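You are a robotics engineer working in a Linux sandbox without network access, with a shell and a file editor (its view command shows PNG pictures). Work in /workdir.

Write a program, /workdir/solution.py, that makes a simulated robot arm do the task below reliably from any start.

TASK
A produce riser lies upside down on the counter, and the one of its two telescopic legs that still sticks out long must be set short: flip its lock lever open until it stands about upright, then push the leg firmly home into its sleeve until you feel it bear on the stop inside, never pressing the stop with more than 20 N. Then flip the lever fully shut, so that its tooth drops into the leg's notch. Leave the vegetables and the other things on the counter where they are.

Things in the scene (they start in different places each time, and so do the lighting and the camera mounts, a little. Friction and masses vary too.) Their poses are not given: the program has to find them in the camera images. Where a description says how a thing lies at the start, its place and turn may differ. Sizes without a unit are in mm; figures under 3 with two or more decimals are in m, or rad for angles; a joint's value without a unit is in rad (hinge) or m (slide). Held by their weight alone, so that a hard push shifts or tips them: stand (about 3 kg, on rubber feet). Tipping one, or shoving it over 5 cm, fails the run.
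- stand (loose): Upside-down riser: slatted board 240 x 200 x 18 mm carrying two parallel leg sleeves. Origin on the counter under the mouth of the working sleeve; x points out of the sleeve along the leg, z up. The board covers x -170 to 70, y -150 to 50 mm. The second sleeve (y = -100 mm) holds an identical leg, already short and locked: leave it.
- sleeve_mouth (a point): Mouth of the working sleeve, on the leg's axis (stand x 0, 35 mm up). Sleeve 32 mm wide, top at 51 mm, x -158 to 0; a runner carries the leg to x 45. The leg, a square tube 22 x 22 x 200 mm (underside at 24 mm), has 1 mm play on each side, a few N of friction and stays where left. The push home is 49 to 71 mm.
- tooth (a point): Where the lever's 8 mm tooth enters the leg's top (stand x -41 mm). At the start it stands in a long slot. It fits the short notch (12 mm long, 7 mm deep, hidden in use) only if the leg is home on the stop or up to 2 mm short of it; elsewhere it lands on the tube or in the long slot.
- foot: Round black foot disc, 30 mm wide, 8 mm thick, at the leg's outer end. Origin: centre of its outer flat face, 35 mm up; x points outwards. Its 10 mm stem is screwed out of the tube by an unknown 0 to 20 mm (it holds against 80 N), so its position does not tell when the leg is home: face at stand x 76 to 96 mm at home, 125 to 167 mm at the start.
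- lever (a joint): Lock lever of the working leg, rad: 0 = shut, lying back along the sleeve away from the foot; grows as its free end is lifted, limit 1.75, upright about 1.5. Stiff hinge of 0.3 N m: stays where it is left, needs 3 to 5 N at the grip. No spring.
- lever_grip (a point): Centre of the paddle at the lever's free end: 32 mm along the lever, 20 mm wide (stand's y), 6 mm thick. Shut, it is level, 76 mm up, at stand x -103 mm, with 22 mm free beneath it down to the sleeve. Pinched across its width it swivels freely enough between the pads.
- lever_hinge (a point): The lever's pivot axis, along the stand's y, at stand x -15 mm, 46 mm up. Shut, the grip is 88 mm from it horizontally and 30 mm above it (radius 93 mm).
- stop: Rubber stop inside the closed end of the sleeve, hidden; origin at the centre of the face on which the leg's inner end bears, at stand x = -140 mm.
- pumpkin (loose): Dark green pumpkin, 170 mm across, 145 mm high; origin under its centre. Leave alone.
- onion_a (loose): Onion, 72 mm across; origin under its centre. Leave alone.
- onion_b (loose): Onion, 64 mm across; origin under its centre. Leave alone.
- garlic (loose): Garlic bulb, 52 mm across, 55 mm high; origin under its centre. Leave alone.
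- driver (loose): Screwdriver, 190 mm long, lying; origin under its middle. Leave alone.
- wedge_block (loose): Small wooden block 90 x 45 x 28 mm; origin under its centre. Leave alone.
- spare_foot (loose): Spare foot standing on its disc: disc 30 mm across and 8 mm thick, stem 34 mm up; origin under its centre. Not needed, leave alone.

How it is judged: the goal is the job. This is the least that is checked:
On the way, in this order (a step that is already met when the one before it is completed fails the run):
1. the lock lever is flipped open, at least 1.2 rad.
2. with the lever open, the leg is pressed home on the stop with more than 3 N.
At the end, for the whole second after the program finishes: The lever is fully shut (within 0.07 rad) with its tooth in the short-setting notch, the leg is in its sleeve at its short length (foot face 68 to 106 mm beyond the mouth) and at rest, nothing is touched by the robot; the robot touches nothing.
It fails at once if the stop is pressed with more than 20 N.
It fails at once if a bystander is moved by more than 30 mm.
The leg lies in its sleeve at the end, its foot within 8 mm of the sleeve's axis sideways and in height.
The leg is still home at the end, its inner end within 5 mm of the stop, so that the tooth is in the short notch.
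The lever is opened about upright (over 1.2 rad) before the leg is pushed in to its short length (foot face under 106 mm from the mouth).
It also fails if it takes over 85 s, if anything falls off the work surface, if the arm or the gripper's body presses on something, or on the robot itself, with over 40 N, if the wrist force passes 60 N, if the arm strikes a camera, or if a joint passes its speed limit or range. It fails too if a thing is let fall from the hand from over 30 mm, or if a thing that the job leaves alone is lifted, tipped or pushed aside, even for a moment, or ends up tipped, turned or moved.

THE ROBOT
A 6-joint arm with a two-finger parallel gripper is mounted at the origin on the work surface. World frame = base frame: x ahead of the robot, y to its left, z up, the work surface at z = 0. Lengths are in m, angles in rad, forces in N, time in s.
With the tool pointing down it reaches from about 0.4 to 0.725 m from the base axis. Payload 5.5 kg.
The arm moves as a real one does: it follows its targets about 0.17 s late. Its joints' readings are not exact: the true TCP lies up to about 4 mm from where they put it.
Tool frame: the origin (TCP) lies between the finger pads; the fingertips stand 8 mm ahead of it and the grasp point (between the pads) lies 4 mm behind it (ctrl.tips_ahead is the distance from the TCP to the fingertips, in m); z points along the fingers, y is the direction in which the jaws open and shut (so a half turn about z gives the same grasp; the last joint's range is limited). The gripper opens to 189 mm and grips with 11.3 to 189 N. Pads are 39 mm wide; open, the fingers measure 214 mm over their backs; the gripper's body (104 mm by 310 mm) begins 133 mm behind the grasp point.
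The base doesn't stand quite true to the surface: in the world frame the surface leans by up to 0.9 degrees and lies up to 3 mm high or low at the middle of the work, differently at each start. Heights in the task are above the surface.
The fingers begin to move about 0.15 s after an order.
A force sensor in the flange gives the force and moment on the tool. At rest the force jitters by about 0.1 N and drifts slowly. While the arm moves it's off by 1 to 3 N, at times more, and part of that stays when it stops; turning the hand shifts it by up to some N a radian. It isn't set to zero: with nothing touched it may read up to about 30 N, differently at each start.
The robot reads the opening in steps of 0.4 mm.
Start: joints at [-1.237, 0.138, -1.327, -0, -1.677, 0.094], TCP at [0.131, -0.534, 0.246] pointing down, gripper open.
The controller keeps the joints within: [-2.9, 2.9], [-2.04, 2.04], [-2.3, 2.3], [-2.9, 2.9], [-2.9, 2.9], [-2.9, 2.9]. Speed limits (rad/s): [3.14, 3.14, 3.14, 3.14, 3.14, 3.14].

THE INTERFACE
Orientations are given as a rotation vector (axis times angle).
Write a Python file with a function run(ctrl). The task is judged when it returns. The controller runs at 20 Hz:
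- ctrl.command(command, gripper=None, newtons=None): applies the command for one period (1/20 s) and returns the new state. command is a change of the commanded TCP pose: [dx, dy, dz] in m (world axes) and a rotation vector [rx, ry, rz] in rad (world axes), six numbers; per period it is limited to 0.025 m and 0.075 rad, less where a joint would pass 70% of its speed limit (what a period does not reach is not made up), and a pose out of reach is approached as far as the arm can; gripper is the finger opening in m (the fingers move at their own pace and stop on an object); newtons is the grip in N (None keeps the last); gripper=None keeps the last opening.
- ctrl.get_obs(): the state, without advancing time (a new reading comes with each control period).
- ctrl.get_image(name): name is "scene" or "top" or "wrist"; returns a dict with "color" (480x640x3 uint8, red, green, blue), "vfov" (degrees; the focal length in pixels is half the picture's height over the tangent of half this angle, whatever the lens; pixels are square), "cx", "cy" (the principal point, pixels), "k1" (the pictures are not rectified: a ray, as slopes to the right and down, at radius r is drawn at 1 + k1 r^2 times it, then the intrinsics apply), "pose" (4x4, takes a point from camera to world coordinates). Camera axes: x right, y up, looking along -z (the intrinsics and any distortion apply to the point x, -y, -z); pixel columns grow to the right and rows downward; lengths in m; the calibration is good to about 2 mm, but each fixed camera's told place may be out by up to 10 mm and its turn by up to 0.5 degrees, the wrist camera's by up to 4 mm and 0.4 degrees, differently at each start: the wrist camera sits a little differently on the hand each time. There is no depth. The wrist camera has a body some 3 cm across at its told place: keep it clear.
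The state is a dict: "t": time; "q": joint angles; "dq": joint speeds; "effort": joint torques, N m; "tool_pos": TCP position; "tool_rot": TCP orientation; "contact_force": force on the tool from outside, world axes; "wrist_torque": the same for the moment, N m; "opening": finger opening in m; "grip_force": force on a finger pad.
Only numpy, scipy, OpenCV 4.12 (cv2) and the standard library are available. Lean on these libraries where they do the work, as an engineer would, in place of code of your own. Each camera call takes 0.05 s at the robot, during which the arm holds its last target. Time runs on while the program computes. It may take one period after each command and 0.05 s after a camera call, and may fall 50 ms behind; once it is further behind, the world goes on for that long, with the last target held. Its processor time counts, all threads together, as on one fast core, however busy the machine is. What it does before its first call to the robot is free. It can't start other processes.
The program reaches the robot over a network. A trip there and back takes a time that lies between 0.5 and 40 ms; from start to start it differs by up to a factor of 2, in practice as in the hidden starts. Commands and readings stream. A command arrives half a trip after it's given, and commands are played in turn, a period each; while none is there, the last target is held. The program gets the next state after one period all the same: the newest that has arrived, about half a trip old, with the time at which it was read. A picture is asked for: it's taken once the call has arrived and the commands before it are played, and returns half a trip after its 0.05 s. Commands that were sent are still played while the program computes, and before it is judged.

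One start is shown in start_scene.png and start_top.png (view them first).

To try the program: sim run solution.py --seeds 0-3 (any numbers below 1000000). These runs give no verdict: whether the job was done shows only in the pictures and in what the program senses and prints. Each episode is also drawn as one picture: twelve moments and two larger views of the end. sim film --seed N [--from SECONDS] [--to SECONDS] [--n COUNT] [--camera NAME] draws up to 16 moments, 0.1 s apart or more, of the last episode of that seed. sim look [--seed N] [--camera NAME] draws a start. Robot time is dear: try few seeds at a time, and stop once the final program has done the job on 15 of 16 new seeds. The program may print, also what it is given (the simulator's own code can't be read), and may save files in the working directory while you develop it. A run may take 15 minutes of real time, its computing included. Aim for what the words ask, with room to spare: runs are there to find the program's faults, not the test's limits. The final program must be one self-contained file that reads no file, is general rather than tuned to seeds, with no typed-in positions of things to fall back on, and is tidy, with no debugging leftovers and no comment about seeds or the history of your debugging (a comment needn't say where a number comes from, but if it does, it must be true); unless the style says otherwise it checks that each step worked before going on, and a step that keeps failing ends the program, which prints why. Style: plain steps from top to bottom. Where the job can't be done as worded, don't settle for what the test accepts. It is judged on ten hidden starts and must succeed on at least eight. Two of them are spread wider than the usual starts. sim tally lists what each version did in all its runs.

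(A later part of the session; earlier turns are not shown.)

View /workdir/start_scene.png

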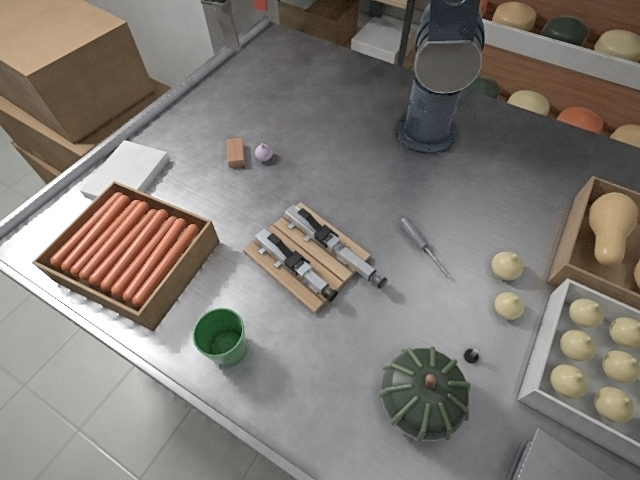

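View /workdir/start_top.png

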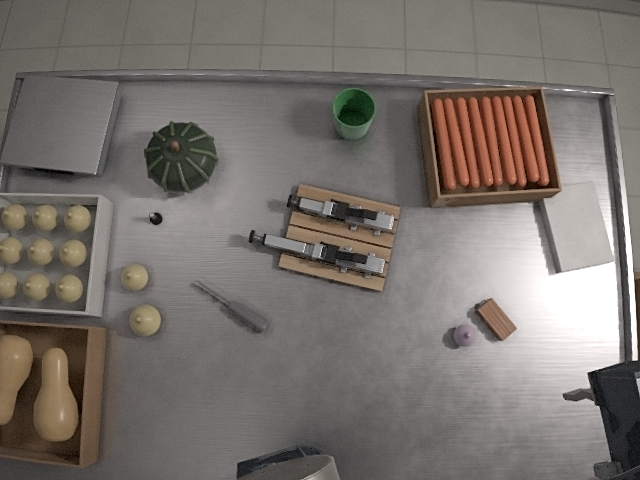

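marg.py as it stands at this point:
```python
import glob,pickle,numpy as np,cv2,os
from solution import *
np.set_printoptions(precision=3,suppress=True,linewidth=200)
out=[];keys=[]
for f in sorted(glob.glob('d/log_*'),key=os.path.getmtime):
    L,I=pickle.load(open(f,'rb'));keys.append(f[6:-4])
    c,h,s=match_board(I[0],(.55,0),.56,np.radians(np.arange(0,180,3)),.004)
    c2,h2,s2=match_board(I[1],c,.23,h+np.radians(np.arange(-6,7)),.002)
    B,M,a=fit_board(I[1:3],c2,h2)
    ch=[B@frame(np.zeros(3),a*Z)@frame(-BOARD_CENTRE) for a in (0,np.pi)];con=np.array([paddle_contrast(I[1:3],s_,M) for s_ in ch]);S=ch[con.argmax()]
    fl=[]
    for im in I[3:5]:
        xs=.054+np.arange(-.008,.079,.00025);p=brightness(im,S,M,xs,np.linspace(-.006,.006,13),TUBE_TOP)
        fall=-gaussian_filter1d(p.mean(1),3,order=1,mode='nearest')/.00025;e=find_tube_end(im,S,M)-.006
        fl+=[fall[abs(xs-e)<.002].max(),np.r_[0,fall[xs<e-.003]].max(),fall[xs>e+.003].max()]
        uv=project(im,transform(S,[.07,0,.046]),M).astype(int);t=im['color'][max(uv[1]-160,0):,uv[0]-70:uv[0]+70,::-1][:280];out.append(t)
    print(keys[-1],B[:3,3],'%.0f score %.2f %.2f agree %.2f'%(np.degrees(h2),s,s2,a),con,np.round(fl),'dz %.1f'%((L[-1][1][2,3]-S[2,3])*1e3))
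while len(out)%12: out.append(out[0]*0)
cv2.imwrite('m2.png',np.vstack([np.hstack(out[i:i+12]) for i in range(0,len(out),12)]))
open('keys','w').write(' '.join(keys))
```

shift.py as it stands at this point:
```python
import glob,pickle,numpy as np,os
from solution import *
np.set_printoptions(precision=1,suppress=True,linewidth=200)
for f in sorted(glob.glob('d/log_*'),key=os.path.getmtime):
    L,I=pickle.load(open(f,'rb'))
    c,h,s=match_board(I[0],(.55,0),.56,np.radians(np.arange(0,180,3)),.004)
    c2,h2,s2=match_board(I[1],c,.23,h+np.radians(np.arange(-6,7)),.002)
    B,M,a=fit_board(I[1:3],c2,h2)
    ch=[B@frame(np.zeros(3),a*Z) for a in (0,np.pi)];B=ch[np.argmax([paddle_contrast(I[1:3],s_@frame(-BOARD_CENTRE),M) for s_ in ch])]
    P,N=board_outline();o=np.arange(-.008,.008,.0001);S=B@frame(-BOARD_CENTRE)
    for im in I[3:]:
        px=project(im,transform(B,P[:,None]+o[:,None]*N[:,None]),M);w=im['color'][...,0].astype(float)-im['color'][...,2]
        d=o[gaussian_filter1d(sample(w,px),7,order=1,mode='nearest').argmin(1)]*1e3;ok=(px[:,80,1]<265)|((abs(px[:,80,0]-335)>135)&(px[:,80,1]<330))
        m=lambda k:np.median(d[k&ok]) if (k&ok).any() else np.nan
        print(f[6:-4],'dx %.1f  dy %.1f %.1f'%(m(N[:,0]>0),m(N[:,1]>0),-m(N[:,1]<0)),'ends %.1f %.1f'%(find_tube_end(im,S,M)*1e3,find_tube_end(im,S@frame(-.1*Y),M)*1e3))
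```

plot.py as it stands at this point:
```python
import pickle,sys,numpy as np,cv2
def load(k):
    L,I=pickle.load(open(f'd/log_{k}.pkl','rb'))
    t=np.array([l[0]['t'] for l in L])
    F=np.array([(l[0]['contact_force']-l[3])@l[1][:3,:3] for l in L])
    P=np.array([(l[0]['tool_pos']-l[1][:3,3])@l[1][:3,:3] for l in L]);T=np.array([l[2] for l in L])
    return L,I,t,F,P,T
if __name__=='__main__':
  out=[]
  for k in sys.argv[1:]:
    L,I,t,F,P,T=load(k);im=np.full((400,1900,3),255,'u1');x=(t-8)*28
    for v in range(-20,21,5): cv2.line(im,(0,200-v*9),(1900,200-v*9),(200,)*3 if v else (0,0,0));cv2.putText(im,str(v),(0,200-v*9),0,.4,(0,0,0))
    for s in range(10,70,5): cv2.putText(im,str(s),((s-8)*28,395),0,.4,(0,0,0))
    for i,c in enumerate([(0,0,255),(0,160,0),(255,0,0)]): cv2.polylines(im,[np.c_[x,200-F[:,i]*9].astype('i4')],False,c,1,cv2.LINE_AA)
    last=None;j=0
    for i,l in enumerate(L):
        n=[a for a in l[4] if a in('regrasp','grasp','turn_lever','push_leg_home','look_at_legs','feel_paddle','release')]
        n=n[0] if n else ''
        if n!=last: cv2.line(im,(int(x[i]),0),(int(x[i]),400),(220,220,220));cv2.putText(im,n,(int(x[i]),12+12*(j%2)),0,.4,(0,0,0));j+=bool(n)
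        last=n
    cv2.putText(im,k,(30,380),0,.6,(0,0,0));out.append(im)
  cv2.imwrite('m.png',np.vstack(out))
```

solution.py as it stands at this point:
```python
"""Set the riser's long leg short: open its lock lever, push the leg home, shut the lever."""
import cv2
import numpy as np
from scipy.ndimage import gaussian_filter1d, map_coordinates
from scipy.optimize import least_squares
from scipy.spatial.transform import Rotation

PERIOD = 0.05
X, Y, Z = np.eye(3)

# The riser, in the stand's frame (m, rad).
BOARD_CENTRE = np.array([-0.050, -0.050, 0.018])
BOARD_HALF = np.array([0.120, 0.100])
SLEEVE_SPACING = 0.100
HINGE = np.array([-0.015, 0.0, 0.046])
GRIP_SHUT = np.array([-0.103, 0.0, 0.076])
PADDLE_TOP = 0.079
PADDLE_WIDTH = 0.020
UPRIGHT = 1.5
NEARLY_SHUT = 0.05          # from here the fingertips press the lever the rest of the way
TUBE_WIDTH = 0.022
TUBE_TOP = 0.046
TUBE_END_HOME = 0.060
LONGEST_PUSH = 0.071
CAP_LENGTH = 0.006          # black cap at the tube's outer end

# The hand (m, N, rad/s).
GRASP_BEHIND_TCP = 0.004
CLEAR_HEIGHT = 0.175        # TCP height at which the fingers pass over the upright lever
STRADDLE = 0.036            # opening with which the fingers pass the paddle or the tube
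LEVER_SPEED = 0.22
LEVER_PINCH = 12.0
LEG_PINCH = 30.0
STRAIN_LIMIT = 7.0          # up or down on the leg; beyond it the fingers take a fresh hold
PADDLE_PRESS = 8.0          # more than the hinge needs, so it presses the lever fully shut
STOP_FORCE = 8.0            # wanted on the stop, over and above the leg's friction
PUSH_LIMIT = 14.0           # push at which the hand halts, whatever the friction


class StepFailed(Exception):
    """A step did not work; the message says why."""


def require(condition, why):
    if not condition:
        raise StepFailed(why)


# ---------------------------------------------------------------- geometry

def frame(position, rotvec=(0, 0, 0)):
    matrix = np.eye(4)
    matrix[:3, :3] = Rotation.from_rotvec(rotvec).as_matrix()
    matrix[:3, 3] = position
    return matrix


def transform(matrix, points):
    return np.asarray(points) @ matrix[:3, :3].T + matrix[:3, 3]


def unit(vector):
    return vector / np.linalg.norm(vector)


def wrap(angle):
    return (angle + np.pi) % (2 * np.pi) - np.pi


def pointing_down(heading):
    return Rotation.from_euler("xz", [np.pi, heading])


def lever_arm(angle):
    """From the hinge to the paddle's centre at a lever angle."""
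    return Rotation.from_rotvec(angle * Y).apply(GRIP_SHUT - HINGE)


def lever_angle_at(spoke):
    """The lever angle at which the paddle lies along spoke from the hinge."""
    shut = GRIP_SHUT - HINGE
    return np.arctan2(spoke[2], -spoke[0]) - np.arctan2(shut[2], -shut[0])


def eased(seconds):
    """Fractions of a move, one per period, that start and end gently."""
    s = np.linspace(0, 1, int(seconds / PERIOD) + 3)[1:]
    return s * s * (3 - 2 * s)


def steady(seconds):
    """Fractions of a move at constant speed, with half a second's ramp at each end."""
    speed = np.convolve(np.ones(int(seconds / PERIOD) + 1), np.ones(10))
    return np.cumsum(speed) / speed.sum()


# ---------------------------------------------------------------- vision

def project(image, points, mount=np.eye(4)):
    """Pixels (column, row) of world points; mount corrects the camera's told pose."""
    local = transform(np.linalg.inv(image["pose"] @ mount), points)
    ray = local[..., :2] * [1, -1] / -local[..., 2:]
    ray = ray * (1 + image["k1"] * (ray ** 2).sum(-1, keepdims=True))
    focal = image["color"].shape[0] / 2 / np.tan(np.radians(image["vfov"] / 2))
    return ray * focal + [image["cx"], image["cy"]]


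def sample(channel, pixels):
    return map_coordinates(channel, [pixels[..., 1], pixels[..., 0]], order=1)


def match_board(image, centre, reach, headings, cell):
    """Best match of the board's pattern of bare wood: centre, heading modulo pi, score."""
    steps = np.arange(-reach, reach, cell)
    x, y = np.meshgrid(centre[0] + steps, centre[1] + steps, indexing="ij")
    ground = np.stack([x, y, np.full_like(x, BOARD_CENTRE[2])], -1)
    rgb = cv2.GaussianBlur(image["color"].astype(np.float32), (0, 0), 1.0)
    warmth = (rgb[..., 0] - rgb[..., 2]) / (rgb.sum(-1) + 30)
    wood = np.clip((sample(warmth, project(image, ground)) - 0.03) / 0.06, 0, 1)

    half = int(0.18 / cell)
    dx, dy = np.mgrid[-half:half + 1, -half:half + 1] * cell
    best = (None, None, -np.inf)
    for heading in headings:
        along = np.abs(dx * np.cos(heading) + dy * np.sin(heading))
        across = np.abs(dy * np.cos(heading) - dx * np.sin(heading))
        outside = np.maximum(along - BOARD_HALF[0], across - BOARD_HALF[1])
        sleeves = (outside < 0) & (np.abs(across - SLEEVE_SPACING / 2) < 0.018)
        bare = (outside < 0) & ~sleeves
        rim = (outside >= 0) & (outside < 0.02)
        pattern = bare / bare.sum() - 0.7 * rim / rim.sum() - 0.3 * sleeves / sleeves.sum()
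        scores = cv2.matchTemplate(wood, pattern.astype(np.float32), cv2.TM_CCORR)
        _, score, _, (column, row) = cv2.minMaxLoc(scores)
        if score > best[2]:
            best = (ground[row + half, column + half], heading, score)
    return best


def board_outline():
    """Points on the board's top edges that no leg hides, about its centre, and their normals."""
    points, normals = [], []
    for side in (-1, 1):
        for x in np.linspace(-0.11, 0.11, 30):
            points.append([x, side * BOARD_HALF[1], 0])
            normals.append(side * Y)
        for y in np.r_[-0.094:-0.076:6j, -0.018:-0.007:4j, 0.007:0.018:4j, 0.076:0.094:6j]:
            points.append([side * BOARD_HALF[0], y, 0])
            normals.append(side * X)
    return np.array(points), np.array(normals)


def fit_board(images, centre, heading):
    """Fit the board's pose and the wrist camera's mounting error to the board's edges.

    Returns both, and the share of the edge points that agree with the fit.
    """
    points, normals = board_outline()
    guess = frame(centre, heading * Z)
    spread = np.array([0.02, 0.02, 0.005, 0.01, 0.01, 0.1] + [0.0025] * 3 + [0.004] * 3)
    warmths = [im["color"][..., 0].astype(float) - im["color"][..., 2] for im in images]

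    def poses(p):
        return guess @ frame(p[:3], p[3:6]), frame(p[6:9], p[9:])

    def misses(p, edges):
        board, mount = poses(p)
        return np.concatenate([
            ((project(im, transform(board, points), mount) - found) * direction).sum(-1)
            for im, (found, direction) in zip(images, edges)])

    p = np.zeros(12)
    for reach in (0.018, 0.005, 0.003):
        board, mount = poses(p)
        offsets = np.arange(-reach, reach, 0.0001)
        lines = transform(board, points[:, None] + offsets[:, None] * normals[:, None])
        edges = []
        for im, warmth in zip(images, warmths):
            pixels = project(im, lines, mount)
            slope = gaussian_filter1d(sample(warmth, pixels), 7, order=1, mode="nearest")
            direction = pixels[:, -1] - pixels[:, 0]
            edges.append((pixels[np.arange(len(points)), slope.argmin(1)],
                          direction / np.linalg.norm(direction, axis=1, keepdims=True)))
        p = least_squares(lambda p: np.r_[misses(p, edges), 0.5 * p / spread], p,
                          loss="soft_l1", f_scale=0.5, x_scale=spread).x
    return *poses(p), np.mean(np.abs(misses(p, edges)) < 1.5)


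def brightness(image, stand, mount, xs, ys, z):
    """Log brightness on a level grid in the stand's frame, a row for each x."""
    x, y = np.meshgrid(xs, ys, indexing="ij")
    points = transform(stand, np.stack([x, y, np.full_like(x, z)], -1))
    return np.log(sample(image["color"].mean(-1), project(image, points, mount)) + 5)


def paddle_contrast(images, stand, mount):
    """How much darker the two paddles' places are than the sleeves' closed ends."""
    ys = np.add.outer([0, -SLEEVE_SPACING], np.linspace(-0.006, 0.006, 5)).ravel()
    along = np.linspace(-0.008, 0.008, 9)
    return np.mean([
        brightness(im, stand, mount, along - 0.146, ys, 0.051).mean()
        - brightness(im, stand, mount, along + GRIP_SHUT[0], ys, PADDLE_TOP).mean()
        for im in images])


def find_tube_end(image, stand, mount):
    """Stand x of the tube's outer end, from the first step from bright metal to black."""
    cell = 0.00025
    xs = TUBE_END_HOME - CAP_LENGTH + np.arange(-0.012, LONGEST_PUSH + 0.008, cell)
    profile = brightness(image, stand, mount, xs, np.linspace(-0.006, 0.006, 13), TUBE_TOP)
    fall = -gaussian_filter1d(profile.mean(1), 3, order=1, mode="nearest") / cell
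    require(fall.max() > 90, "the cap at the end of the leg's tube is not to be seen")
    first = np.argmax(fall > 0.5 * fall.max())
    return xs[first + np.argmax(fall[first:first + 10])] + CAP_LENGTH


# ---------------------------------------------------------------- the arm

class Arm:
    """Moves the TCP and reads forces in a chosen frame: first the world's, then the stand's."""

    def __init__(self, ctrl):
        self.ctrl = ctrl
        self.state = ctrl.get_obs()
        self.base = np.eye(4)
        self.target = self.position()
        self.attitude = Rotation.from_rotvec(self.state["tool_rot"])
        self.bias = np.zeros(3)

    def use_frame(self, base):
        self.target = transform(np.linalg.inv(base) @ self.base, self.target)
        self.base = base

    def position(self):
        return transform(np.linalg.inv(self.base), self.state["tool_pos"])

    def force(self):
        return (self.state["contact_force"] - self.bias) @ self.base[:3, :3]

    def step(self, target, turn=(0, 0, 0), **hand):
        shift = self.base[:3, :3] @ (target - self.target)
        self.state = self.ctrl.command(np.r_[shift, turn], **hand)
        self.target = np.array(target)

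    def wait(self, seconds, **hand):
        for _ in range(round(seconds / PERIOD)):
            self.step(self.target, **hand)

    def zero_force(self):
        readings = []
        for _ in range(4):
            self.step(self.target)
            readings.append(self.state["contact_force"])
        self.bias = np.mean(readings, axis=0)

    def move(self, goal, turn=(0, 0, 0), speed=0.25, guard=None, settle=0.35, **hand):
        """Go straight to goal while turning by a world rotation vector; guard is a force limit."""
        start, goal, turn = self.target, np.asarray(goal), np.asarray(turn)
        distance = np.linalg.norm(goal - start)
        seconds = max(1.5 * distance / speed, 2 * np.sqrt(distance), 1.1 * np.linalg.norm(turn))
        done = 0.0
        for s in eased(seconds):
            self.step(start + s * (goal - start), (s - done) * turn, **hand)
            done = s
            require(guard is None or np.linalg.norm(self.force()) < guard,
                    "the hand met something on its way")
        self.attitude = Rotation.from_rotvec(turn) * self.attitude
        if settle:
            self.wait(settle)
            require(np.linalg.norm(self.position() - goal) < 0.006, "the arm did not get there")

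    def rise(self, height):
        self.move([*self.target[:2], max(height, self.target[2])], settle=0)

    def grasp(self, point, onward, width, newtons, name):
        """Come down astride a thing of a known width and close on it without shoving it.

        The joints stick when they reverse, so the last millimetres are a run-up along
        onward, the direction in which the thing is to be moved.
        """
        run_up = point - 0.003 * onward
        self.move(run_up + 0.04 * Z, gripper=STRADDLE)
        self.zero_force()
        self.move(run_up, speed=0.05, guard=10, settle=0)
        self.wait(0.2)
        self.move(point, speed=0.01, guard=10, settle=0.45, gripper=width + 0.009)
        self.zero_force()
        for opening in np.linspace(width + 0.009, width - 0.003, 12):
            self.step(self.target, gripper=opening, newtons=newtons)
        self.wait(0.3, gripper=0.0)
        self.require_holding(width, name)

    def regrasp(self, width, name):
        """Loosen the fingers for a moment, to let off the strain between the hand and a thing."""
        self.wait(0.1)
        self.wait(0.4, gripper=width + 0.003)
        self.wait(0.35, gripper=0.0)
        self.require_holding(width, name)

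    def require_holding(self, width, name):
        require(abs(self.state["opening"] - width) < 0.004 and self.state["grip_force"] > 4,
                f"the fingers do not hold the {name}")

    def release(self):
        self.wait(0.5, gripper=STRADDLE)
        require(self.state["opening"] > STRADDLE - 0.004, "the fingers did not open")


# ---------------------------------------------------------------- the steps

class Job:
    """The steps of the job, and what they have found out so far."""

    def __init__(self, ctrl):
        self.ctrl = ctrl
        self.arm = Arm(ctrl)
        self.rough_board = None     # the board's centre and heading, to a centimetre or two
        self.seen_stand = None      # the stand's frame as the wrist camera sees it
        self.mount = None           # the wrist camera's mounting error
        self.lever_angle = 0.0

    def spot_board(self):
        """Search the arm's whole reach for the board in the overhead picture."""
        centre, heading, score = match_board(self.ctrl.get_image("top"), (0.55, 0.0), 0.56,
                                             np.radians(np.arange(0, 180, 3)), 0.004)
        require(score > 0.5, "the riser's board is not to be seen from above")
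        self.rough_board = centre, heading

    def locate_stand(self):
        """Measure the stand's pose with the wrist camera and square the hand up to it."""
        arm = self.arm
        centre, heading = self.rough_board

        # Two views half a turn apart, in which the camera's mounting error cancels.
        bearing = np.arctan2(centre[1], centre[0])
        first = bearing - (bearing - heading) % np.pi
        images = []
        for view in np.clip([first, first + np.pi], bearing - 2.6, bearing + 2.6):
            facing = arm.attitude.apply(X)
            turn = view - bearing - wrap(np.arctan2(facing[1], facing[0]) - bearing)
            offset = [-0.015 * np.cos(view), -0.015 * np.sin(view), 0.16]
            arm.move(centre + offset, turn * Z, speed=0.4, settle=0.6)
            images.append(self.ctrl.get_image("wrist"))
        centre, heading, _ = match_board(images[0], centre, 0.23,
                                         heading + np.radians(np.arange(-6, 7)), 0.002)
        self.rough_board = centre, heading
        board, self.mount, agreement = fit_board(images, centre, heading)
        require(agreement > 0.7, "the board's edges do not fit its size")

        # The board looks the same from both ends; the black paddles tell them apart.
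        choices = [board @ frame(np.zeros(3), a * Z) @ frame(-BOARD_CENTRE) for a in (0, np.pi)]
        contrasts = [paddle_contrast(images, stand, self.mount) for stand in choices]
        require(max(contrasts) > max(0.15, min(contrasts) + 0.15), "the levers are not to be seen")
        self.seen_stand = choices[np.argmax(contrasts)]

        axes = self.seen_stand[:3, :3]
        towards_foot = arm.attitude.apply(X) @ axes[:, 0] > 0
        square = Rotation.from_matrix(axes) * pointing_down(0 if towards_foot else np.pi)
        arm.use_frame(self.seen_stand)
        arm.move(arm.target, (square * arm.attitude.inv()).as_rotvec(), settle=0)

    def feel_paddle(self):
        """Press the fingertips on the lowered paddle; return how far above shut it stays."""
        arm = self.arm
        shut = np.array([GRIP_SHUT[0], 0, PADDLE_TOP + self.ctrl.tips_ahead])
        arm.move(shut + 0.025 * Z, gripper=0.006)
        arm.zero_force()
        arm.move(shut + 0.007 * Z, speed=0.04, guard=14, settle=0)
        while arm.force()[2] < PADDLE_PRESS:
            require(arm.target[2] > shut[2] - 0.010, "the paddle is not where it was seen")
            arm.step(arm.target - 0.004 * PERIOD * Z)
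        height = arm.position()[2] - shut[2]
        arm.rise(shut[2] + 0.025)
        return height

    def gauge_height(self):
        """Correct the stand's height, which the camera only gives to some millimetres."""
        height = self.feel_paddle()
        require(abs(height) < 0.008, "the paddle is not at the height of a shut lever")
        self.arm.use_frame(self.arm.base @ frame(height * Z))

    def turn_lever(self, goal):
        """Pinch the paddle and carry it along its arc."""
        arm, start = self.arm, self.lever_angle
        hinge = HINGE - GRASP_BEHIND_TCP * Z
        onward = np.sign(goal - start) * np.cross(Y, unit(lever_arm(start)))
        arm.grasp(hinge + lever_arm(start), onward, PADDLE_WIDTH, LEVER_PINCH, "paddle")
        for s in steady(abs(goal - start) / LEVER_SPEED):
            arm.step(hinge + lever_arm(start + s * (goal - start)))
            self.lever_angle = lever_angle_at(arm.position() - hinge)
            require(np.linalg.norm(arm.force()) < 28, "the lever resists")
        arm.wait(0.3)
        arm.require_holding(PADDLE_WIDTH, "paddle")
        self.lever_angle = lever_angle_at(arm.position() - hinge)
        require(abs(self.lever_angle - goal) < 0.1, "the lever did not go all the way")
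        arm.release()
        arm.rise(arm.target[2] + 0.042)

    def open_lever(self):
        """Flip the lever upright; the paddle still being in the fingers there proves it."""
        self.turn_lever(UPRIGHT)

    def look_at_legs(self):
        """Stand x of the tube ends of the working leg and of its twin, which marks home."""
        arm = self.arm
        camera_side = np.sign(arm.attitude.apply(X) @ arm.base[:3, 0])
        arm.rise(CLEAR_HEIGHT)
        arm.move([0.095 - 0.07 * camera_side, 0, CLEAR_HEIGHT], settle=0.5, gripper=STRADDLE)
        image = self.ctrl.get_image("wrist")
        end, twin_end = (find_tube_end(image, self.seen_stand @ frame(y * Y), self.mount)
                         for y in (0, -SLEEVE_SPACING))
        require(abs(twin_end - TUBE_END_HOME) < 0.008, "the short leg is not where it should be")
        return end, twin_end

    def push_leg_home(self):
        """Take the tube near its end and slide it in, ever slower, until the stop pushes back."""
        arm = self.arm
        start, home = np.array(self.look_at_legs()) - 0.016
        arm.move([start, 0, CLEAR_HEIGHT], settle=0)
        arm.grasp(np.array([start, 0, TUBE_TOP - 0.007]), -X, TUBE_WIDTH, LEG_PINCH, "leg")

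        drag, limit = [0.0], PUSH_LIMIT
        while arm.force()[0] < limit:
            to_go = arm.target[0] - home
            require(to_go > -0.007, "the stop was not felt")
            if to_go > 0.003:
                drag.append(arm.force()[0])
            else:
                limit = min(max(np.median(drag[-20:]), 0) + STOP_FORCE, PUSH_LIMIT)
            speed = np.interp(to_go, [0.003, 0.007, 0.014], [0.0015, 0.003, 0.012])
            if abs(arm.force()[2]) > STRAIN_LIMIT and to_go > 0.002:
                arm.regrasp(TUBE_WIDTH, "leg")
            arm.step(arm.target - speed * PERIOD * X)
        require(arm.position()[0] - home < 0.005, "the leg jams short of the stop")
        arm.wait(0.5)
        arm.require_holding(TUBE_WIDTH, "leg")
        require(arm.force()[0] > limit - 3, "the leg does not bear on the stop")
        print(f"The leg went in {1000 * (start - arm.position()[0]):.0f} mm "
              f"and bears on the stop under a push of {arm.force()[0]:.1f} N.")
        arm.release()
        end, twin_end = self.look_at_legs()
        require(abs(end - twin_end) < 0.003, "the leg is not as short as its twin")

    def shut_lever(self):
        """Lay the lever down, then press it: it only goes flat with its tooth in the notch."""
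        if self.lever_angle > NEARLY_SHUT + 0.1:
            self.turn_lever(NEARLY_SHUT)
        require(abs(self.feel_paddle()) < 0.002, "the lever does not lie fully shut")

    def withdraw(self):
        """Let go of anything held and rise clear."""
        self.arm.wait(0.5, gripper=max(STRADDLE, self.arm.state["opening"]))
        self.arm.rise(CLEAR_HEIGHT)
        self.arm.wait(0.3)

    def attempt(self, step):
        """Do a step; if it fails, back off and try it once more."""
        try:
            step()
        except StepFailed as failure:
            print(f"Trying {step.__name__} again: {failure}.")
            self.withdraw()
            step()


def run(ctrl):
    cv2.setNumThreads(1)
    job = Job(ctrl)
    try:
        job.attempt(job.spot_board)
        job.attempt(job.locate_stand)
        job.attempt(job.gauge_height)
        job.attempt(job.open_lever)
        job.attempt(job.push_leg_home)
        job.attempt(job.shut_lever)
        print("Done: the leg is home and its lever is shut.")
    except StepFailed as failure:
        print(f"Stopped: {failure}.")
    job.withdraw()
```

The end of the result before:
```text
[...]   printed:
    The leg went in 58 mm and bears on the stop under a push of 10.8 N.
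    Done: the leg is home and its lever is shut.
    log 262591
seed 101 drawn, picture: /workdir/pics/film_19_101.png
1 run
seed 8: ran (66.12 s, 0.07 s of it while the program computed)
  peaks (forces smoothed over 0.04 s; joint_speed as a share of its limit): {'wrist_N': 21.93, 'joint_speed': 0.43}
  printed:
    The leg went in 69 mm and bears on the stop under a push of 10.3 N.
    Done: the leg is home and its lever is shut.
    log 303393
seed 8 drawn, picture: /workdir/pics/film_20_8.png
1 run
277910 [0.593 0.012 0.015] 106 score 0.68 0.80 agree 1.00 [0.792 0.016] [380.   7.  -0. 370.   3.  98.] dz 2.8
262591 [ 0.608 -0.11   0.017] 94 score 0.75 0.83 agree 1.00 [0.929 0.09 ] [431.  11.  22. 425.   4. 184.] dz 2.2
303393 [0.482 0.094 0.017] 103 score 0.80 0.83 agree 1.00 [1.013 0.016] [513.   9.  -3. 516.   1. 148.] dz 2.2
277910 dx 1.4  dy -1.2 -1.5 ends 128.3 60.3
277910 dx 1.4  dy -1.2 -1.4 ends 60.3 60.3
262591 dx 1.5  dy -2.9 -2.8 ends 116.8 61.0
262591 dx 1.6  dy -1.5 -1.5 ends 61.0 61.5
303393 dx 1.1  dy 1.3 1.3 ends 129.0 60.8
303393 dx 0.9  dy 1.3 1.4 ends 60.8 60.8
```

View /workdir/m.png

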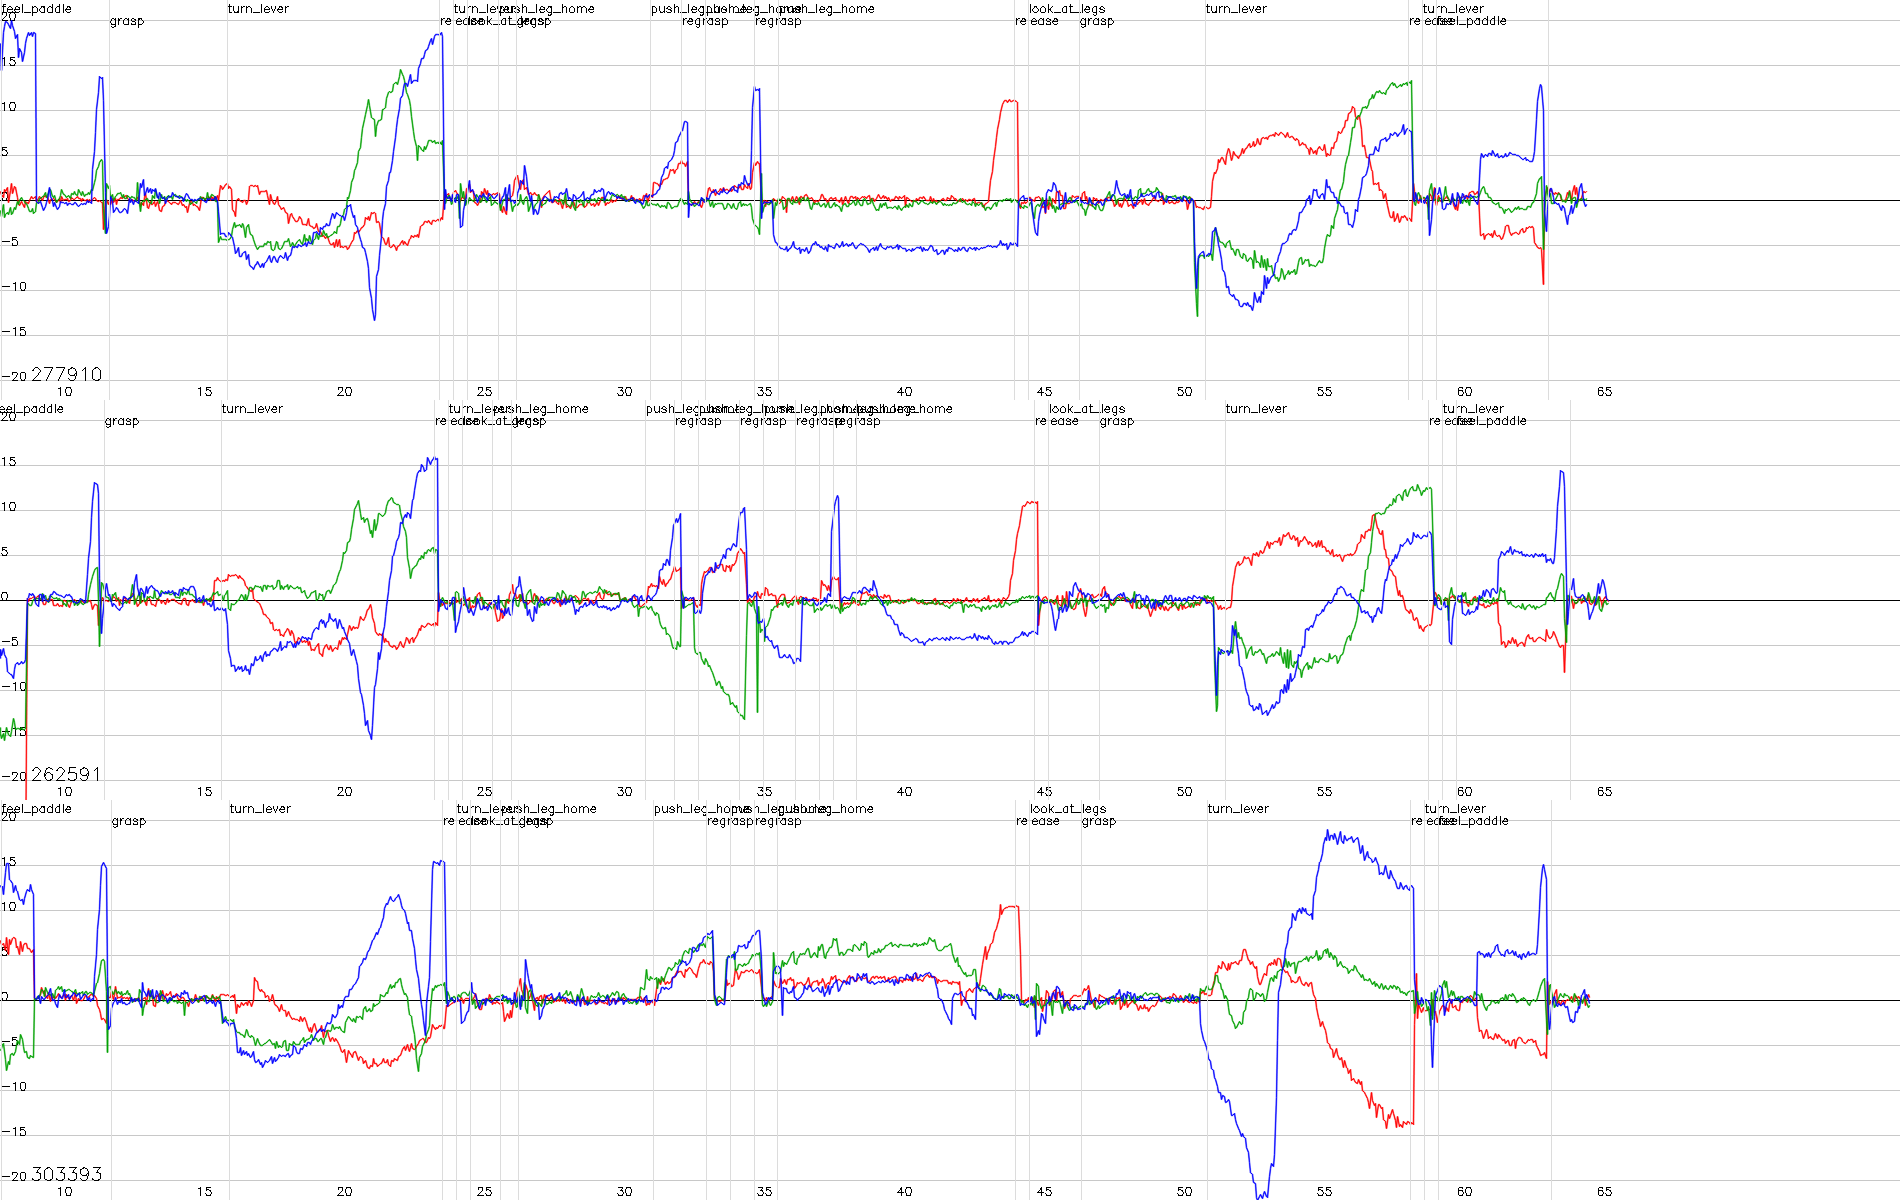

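```bash
cd /workdir; cp solution.py v3.py; python3 - <<'E'
s=open('solution.py').read()
def rep(a,b):
    global s
    assert s.count(a)==1,a
    s=s.replace(a,b)
rep('''        for s in steady(abs(goal - start) / LEVER_SPEED):
            arm.step(hinge + lever_arm(start + s * (goal - start)))
''','''        centre, shortfall = hinge, np.zeros(3)
        for s in steady(abs(goal - start) / LEVER_SPEED):
            spoke = lever_arm(start + s * (goal - start))
            across = np.array([unit(spoke), Y])
            centre = centre + give(across @ arm.force()) @ across
            shortfall += 0.7 * (np.clip(across @ arm.shortfall(), -0.005, 0.005) @ across - shortfall)
            arm.step(centre + spoke + shortfall)
''')
rep('''carry it along its arc."""''','''carry it along its arc.

        Across the arc the hand yields to force, and makes up for joints that stick.
        """''')
rep('''class Arm:''','''def give(force):
    """How far to yield in one period to an unwanted force, ignoring the sensor's own error."""
    excess = np.sign(force) * np.maximum(np.abs(force) - 1.5, 0)
    return np.clip(1.2e-5 * excess, -2e-4, 2e-4)


class Arm:''')
rep('''        self.bias = np.zeros(3)
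''','''        self.bias = np.zeros(3)
        self.recent_targets = deque(maxlen=LAG_PERIODS + 1)
''')
rep('''        self.target = np.array(target)
''','''        self.target = np.array(target)
        self.recent_targets.append(self.target)
''')
rep('''    def force(self):''','''    def shortfall(self):
        """How far the TCP is from the target that it should have reached by now."""
        return self.recent_targets[0] - self.position()

    def force(self):''')
rep("PERIOD = 0.05\n","PERIOD = 0.05\nLAG_PERIODS = 3             # by which the arm follows its targets\n")
rep("import cv2\n","from collections import deque\n\nimport cv2\n")
open('solution.py','w').write(s)
E
cat solution.py wrap.txt > dev.py; rm d/log_*; for s in 103 101 8; do sim run dev.py --seeds $s; done; python3 marg.py; python3 shift.py; python3 plot.py $(cat keys)
```

View /workdir/m.png

```text
seed 103: ran (65.74 s, 0.08 s of it while the program computed)
  peaks (forces smoothed over 0.04 s; joint_speed as a share of its limit): {'wrist_N': 20.91, 'joint_speed': 0.43}
  printed:
    The leg went in 69 mm and bears on the stop under a push of 11.2 N.
    Done: the leg is home and its lever is shut.
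    log 277910
seed 103 drawn, picture: /workdir/pics/film_21_103.png
1 run
seed 101: ran (64.62 s, 0.07 s of it while the program computed)
  peaks (forces smoothed over 0.04 s; joint_speed as a share of its limit): {'wrist_N': 19.03, 'joint_speed': 0.43}
  printed:
    The leg went in 57 mm and bears on the stop under a push of 7.7 N.
    Done: the leg is home and its lever is shut.
    log 262591
seed 101 drawn, picture: /workdir/pics/film_22_101.png
1 run
seed 8: ran (69.12 s, 0.07 s of it while the program computed)
  peaks (forces smoothed over 0.04 s; joint_speed as a share of its limit): {'wrist_N': 25.87, 'joint_speed': 0.43}
  printed:
    The leg went in 69 mm and bears on the stop under a push of 10.2 N.
    Trying shut_lever again: the hand met something on its way.
    Done: the leg is home and its lever is shut.
    log 303393
seed 8 drawn, picture: /workdir/pics/film_23_8.png
1 run
277910 [0.593 0.012 0.015] 106 score 0.68 0.80 agree 1.00 [0.792 0.016] [342.   6.  -0. 376.   3. 101.] dz 2.8
262591 [ 0.608 -0.11   0.017] 94 score 0.75 0.83 agree 1.00 [0.929 0.09 ] [413.  10.  17. 413.   3. 171.] dz 2.2
303393 [0.482 0.094 0.017] 103 score 0.80 0.83 agree 1.00 [1.013 0.016] [507.   9.  15. 487.   3. 148.] dz 2.2
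277910 dx 0.6  dy -0.2 -0.5 ends 127.8 60.0
277910 dx 0.6  dy -0.1 -0.5 ends 59.5 59.8
262591 dx 1.2  dy -1.4 -1.3 ends 116.3 60.8
262591 dx 1.1  dy -1.5 -1.3 ends 60.8 60.8
303393 dx 0.8  dy 1.2 1.4 ends 129.0 60.8
303393 dx 0.9  dy 1.4 1.4 ends 60.3 60.5
```

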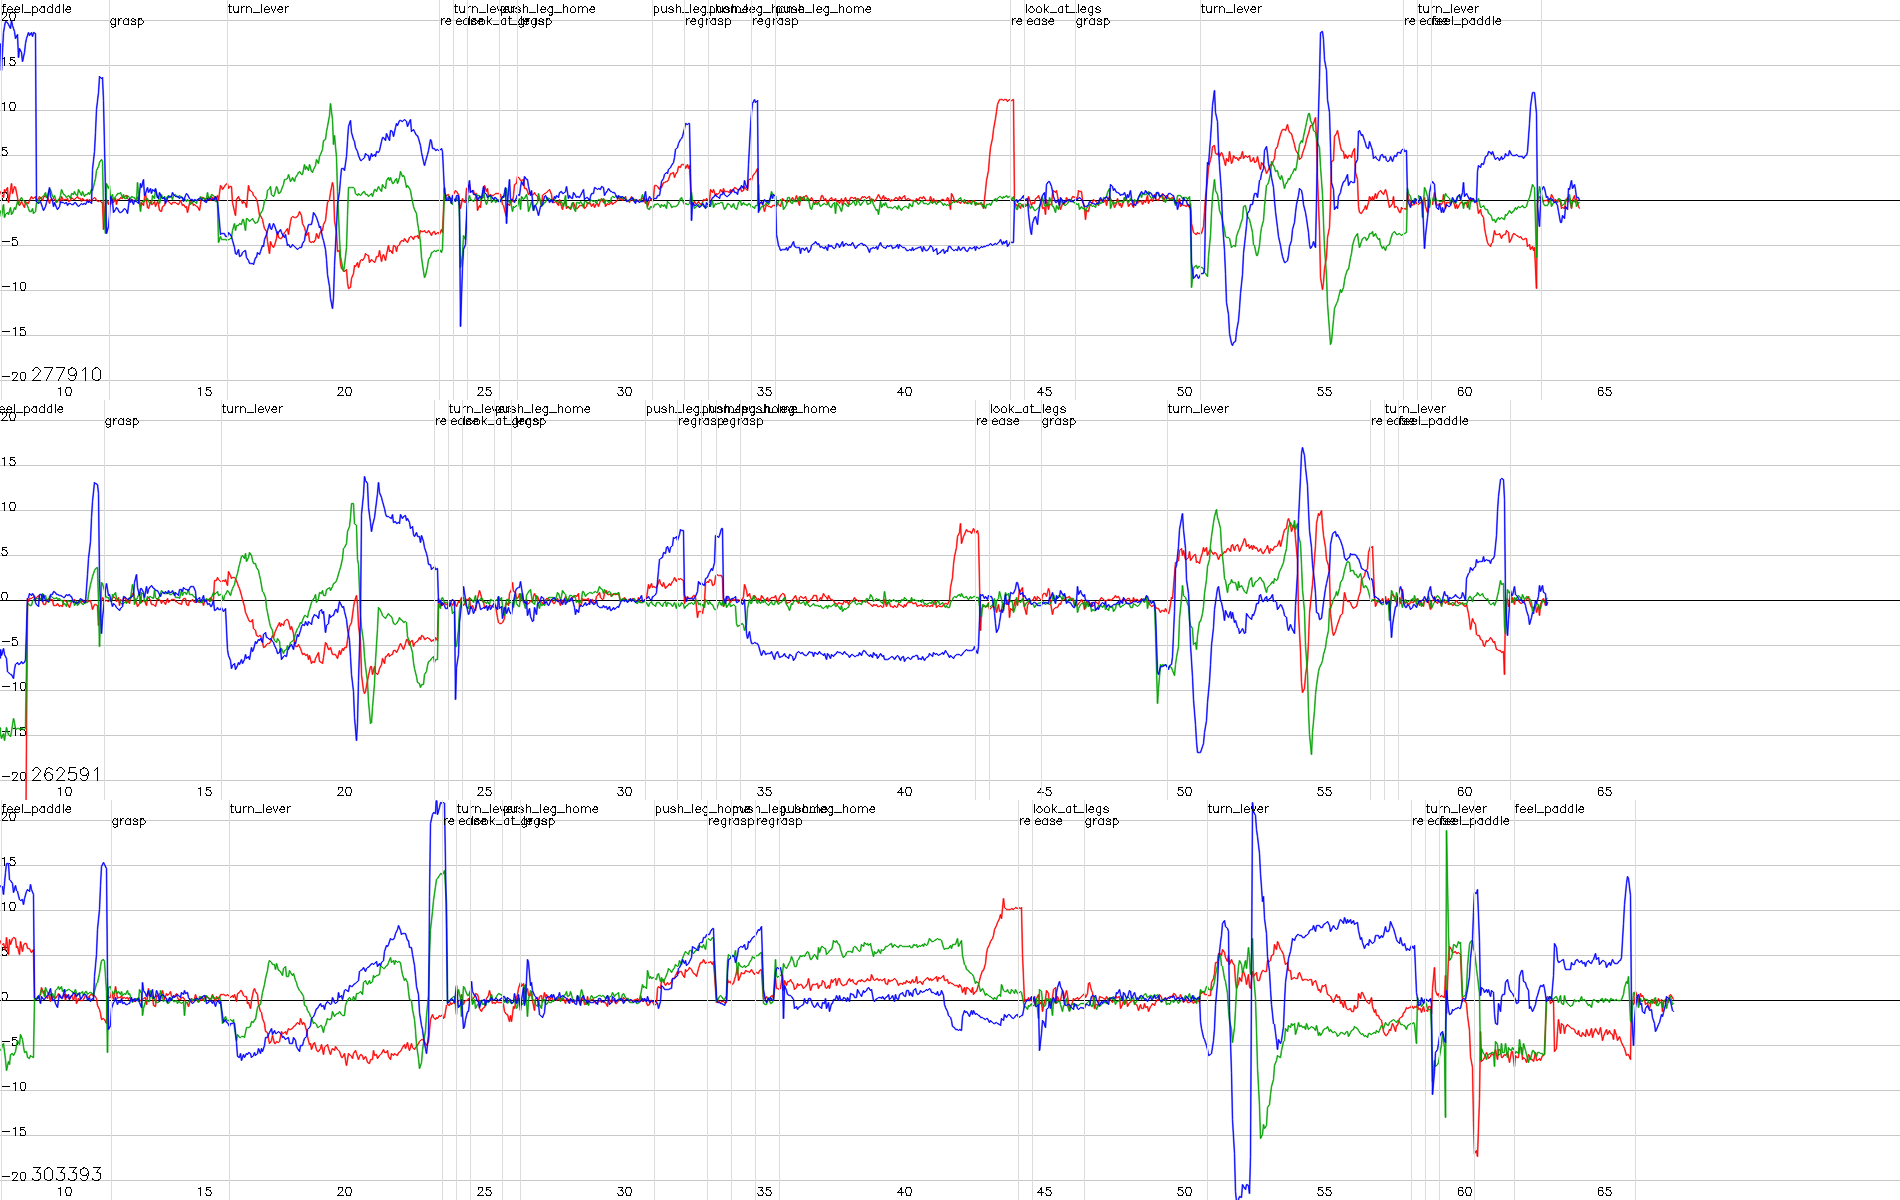

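```bash
cd /workdir; cp v3.py solution.py; python3 - <<'E'
s=open('solution.py').read()
def rep(a,b):
    global s
    assert s.count(a)==1,a
    s=s.replace(a,b)
rep('''class Arm:''','''def give(force):
    """How far to yield in one period to an unwanted force, ignoring the sensor's own error."""
    excess = np.sign(force) * np.maximum(np.abs(force) - 1.5, 0)
    return np.clip(1.4e-5 * excess, -2e-4, 2e-4)


class Arm:''')
a=s.index('    def turn_lever');b=s.index('    def look_at_legs')
s=s[:a]+'''    def open_lever(self):
        """Pinch the paddle and carry it upright along its arc, yielding across the arc."""
        arm, start = self.arm, self.lever_angle
        hinge = HINGE - GRASP_BEHIND_TCP * Z
        onward = np.cross(Y, unit(lever_arm(start)))
        arm.grasp(hinge + lever_arm(start), onward, PADDLE_WIDTH, LEVER_PINCH, "paddle")
        centre = hinge
        for s in steady((UPRIGHT - start) / LEVER_SPEED):
            spoke = lever_arm(start + s * (UPRIGHT - start))
            across = np.array([unit(spoke), Y])
            centre = centre + give(across @ arm.force()) @ across
            arm.step(centre + spoke)
            self.lever_angle = lever_angle_at(arm.position() - hinge)
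            require(np.linalg.norm(arm.force()) < 28, "the lever resists opening")
        arm.wait(0.3)
        arm.require_holding(PADDLE_WIDTH, "paddle")
        require(self.lever_angle > UPRIGHT - 0.1, "the lever does not stand upright")
        arm.release(STRADDLE + 0.014)

'''+s[b:]
a=s.index('    def shut_lever');b=s.index('    def withdraw')
s=s[:a]+'''    def shut_lever(self):
        """Sweep the lever down with the edge of the shut fingertips, then press it flat.

        With the leg home, it only goes flat if its tooth has dropped into the notch.
        """
        arm = self.arm

        def edge_on_paddle(angle):
            top = lever_arm(angle, [GRIP_SHUT[0], 0, PADDLE_TOP])
            return HINGE + top + [FINGER_WIDTH / 2, 0, self.ctrl.tips_ahead]

        start = UPRIGHT + 0.2
        arm.move([*edge_on_paddle(start)[:2], CLEAR_HEIGHT], gripper=SHUT)
        arm.zero_force()
        arm.move(edge_on_paddle(start), speed=0.08, guard=10, settle=0)
        for end, speed in ((TOOTH_CLEAR, 0.35), (NEARLY_SHUT, 0.1)):
            for s in steady((start - end) / speed):
                arm.step(edge_on_paddle(start + s * (end - start)))
                require(np.linalg.norm(arm.force()) < 18, "the lever resists shutting")
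            start = end
        arm.wait(0.2)
        arm.rise(arm.target[2] + 0.015)
        require(abs(self.feel_paddle()) < 0.002, "the lever does not lie fully shut")

'''+s[b:]
rep('''def lever_arm(angle):
    """From the hinge to the paddle's centre at a lever angle."""
    return Rotation.from_rotvec(angle * Y).apply(GRIP_SHUT - HINGE)''','''def lever_arm(angle, point=GRIP_SHUT):
    """From the hinge to a point of the shut lever, once that is turned to an angle."""
    return Rotation.from_rotvec(angle * Y).apply(point - HINGE)''')
rep("NEARLY_SHUT = 0.05          # from here the fingertips press the lever the rest of the way\n","TOOTH_CLEAR = 0.35          # lever angle at which the tooth is still above the tube\nNEARLY_SHUT = 0.06\n")
rep("CLEAR_HEIGHT =","FINGER_WIDTH = 0.039\nSHUT = 0.002                # opening at which the fingertips serve as one pusher\nCLEAR_HEIGHT =")
rep("gripper=0.006","gripper=SHUT")
rep("STOP_FORCE = 8.0 ","STOP_FORCE = 9.0 ")
rep('''    def release(self):
        self.wait(0.5, gripper=STRADDLE)
        require(self.state["opening"] > STRADDLE - 0.004''','''    def release(self, opening):
        self.wait(0.5, gripper=opening)
        require(self.state["opening"] > opening - 0.004''')
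rep("arm.release()","arm.release(STRADDLE)")
rep("drag, limit = [0.0], PUSH_LIMIT","drag, limit, last_hold = [0.0], PUSH_LIMIT, np.inf")
rep('''STRAIN_LIMIT and to_go > 0.002:
                arm.regrasp(TUBE_WIDTH, "leg")
''','''STRAIN_LIMIT and 0.002 < to_go < last_hold - 0.004:
                arm.regrasp(TUBE_WIDTH, "leg")
                last_hold = to_go
''')
rep('''            speed = np.interp(to_go, [0.003, 0.007, 0.014], [0.0015, 0.003, 0.012])
''','')
rep('''            arm.step(arm.target - speed * PERIOD * X)
''','''            speed = np.interp(to_go, [0.003, 0.007, 0.014], [0.0015, 0.003, 0.012])
            arm.step(arm.target - speed * PERIOD * X)
''')
open('solution.py','w').write(s)
E
sed -i "s/'turn_lever'/'open_lever','shut_lever'/" plot.py
cat solution.py wrap.txt > dev.py; rm d/log_*; for s in 103 8 4; do sim run dev.py --seeds $s; done; python3 marg.py; python3 shift.py; python3 plot.py $(cat keys); sim film --seed 4 --from 43 --to 58 --n 12 --camera scene
```

View /workdir/m.png

```text
seed 103: ran (63.54 s, 0.08 s of it while the program computed)
  peaks (forces smoothed over 0.04 s; joint_speed as a share of its limit): {'wrist_N': 17.82, 'joint_speed': 0.43}
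  printed:
    The leg went in 70 mm and bears on the stop under a push of 9.9 N.
    Done: the leg is home and its lever is shut.
    log 277910
seed 103 drawn, picture: /workdir/pics/film_24_103.png
1 run
seed 8: ran (64.52 s, 0.07 s of it while the program computed)
  peaks (forces smoothed over 0.04 s; joint_speed as a share of its limit): {'wrist_N': 16.24, 'joint_speed': 0.43}
  printed:
    The leg went in 71 mm and bears on the stop under a push of 10.2 N.
    Done: the leg is home and its lever is shut.
    log 303393
seed 8 drawn, picture: /workdir/pics/film_25_8.png
1 run
seed 4: ran (60.62 s, 0.07 s of it while the program computed)
  peaks (forces smoothed over 0.04 s; joint_speed as a share of its limit): {'wrist_N': 15.94, 'joint_speed': 0.43}
  printed:
    The leg went in 64 mm and bears on the stop under a push of 10.0 N.
    Done: the leg is home and its lever is shut.
    log 277816
seed 4 drawn, picture: /workdir/pics/film_26_4.png
1 run
277910 [0.593 0.012 0.015] 106 score 0.68 0.80 agree 1.00 [0.792 0.016] [341.   6.  -1. 380.   3. 101.] dz 2.8
303393 [0.482 0.094 0.017] 103 score 0.80 0.83 agree 1.00 [1.013 0.016] [514.   6.  -1. 526.   2. 173.] dz 2.2
277816 [ 0.542 -0.054  0.016] 71 score 0.78 0.84 agree 1.00 [0.846 0.042] [403.   4.  22. 407.   5. 140.] dz 6.2
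277910 dx 0.6  dy -1.2 -1.3 ends 128.0 60.0
277910 dx 0.7  dy -1.1 -1.3 ends 59.8 59.8
303393 dx 0.9  dy 1.3 1.3 ends 129.0 60.8
303393 dx -0.3  dy 0.9 0.9 ends 59.0 59.5
277816 dx 1.2  dy 0.6 0.9 ends 123.0 61.0
277816 dx 1.2  dy 0.6 0.7 ends 60.5 60.5
picture: /workdir/pics/part_2_4.png
```

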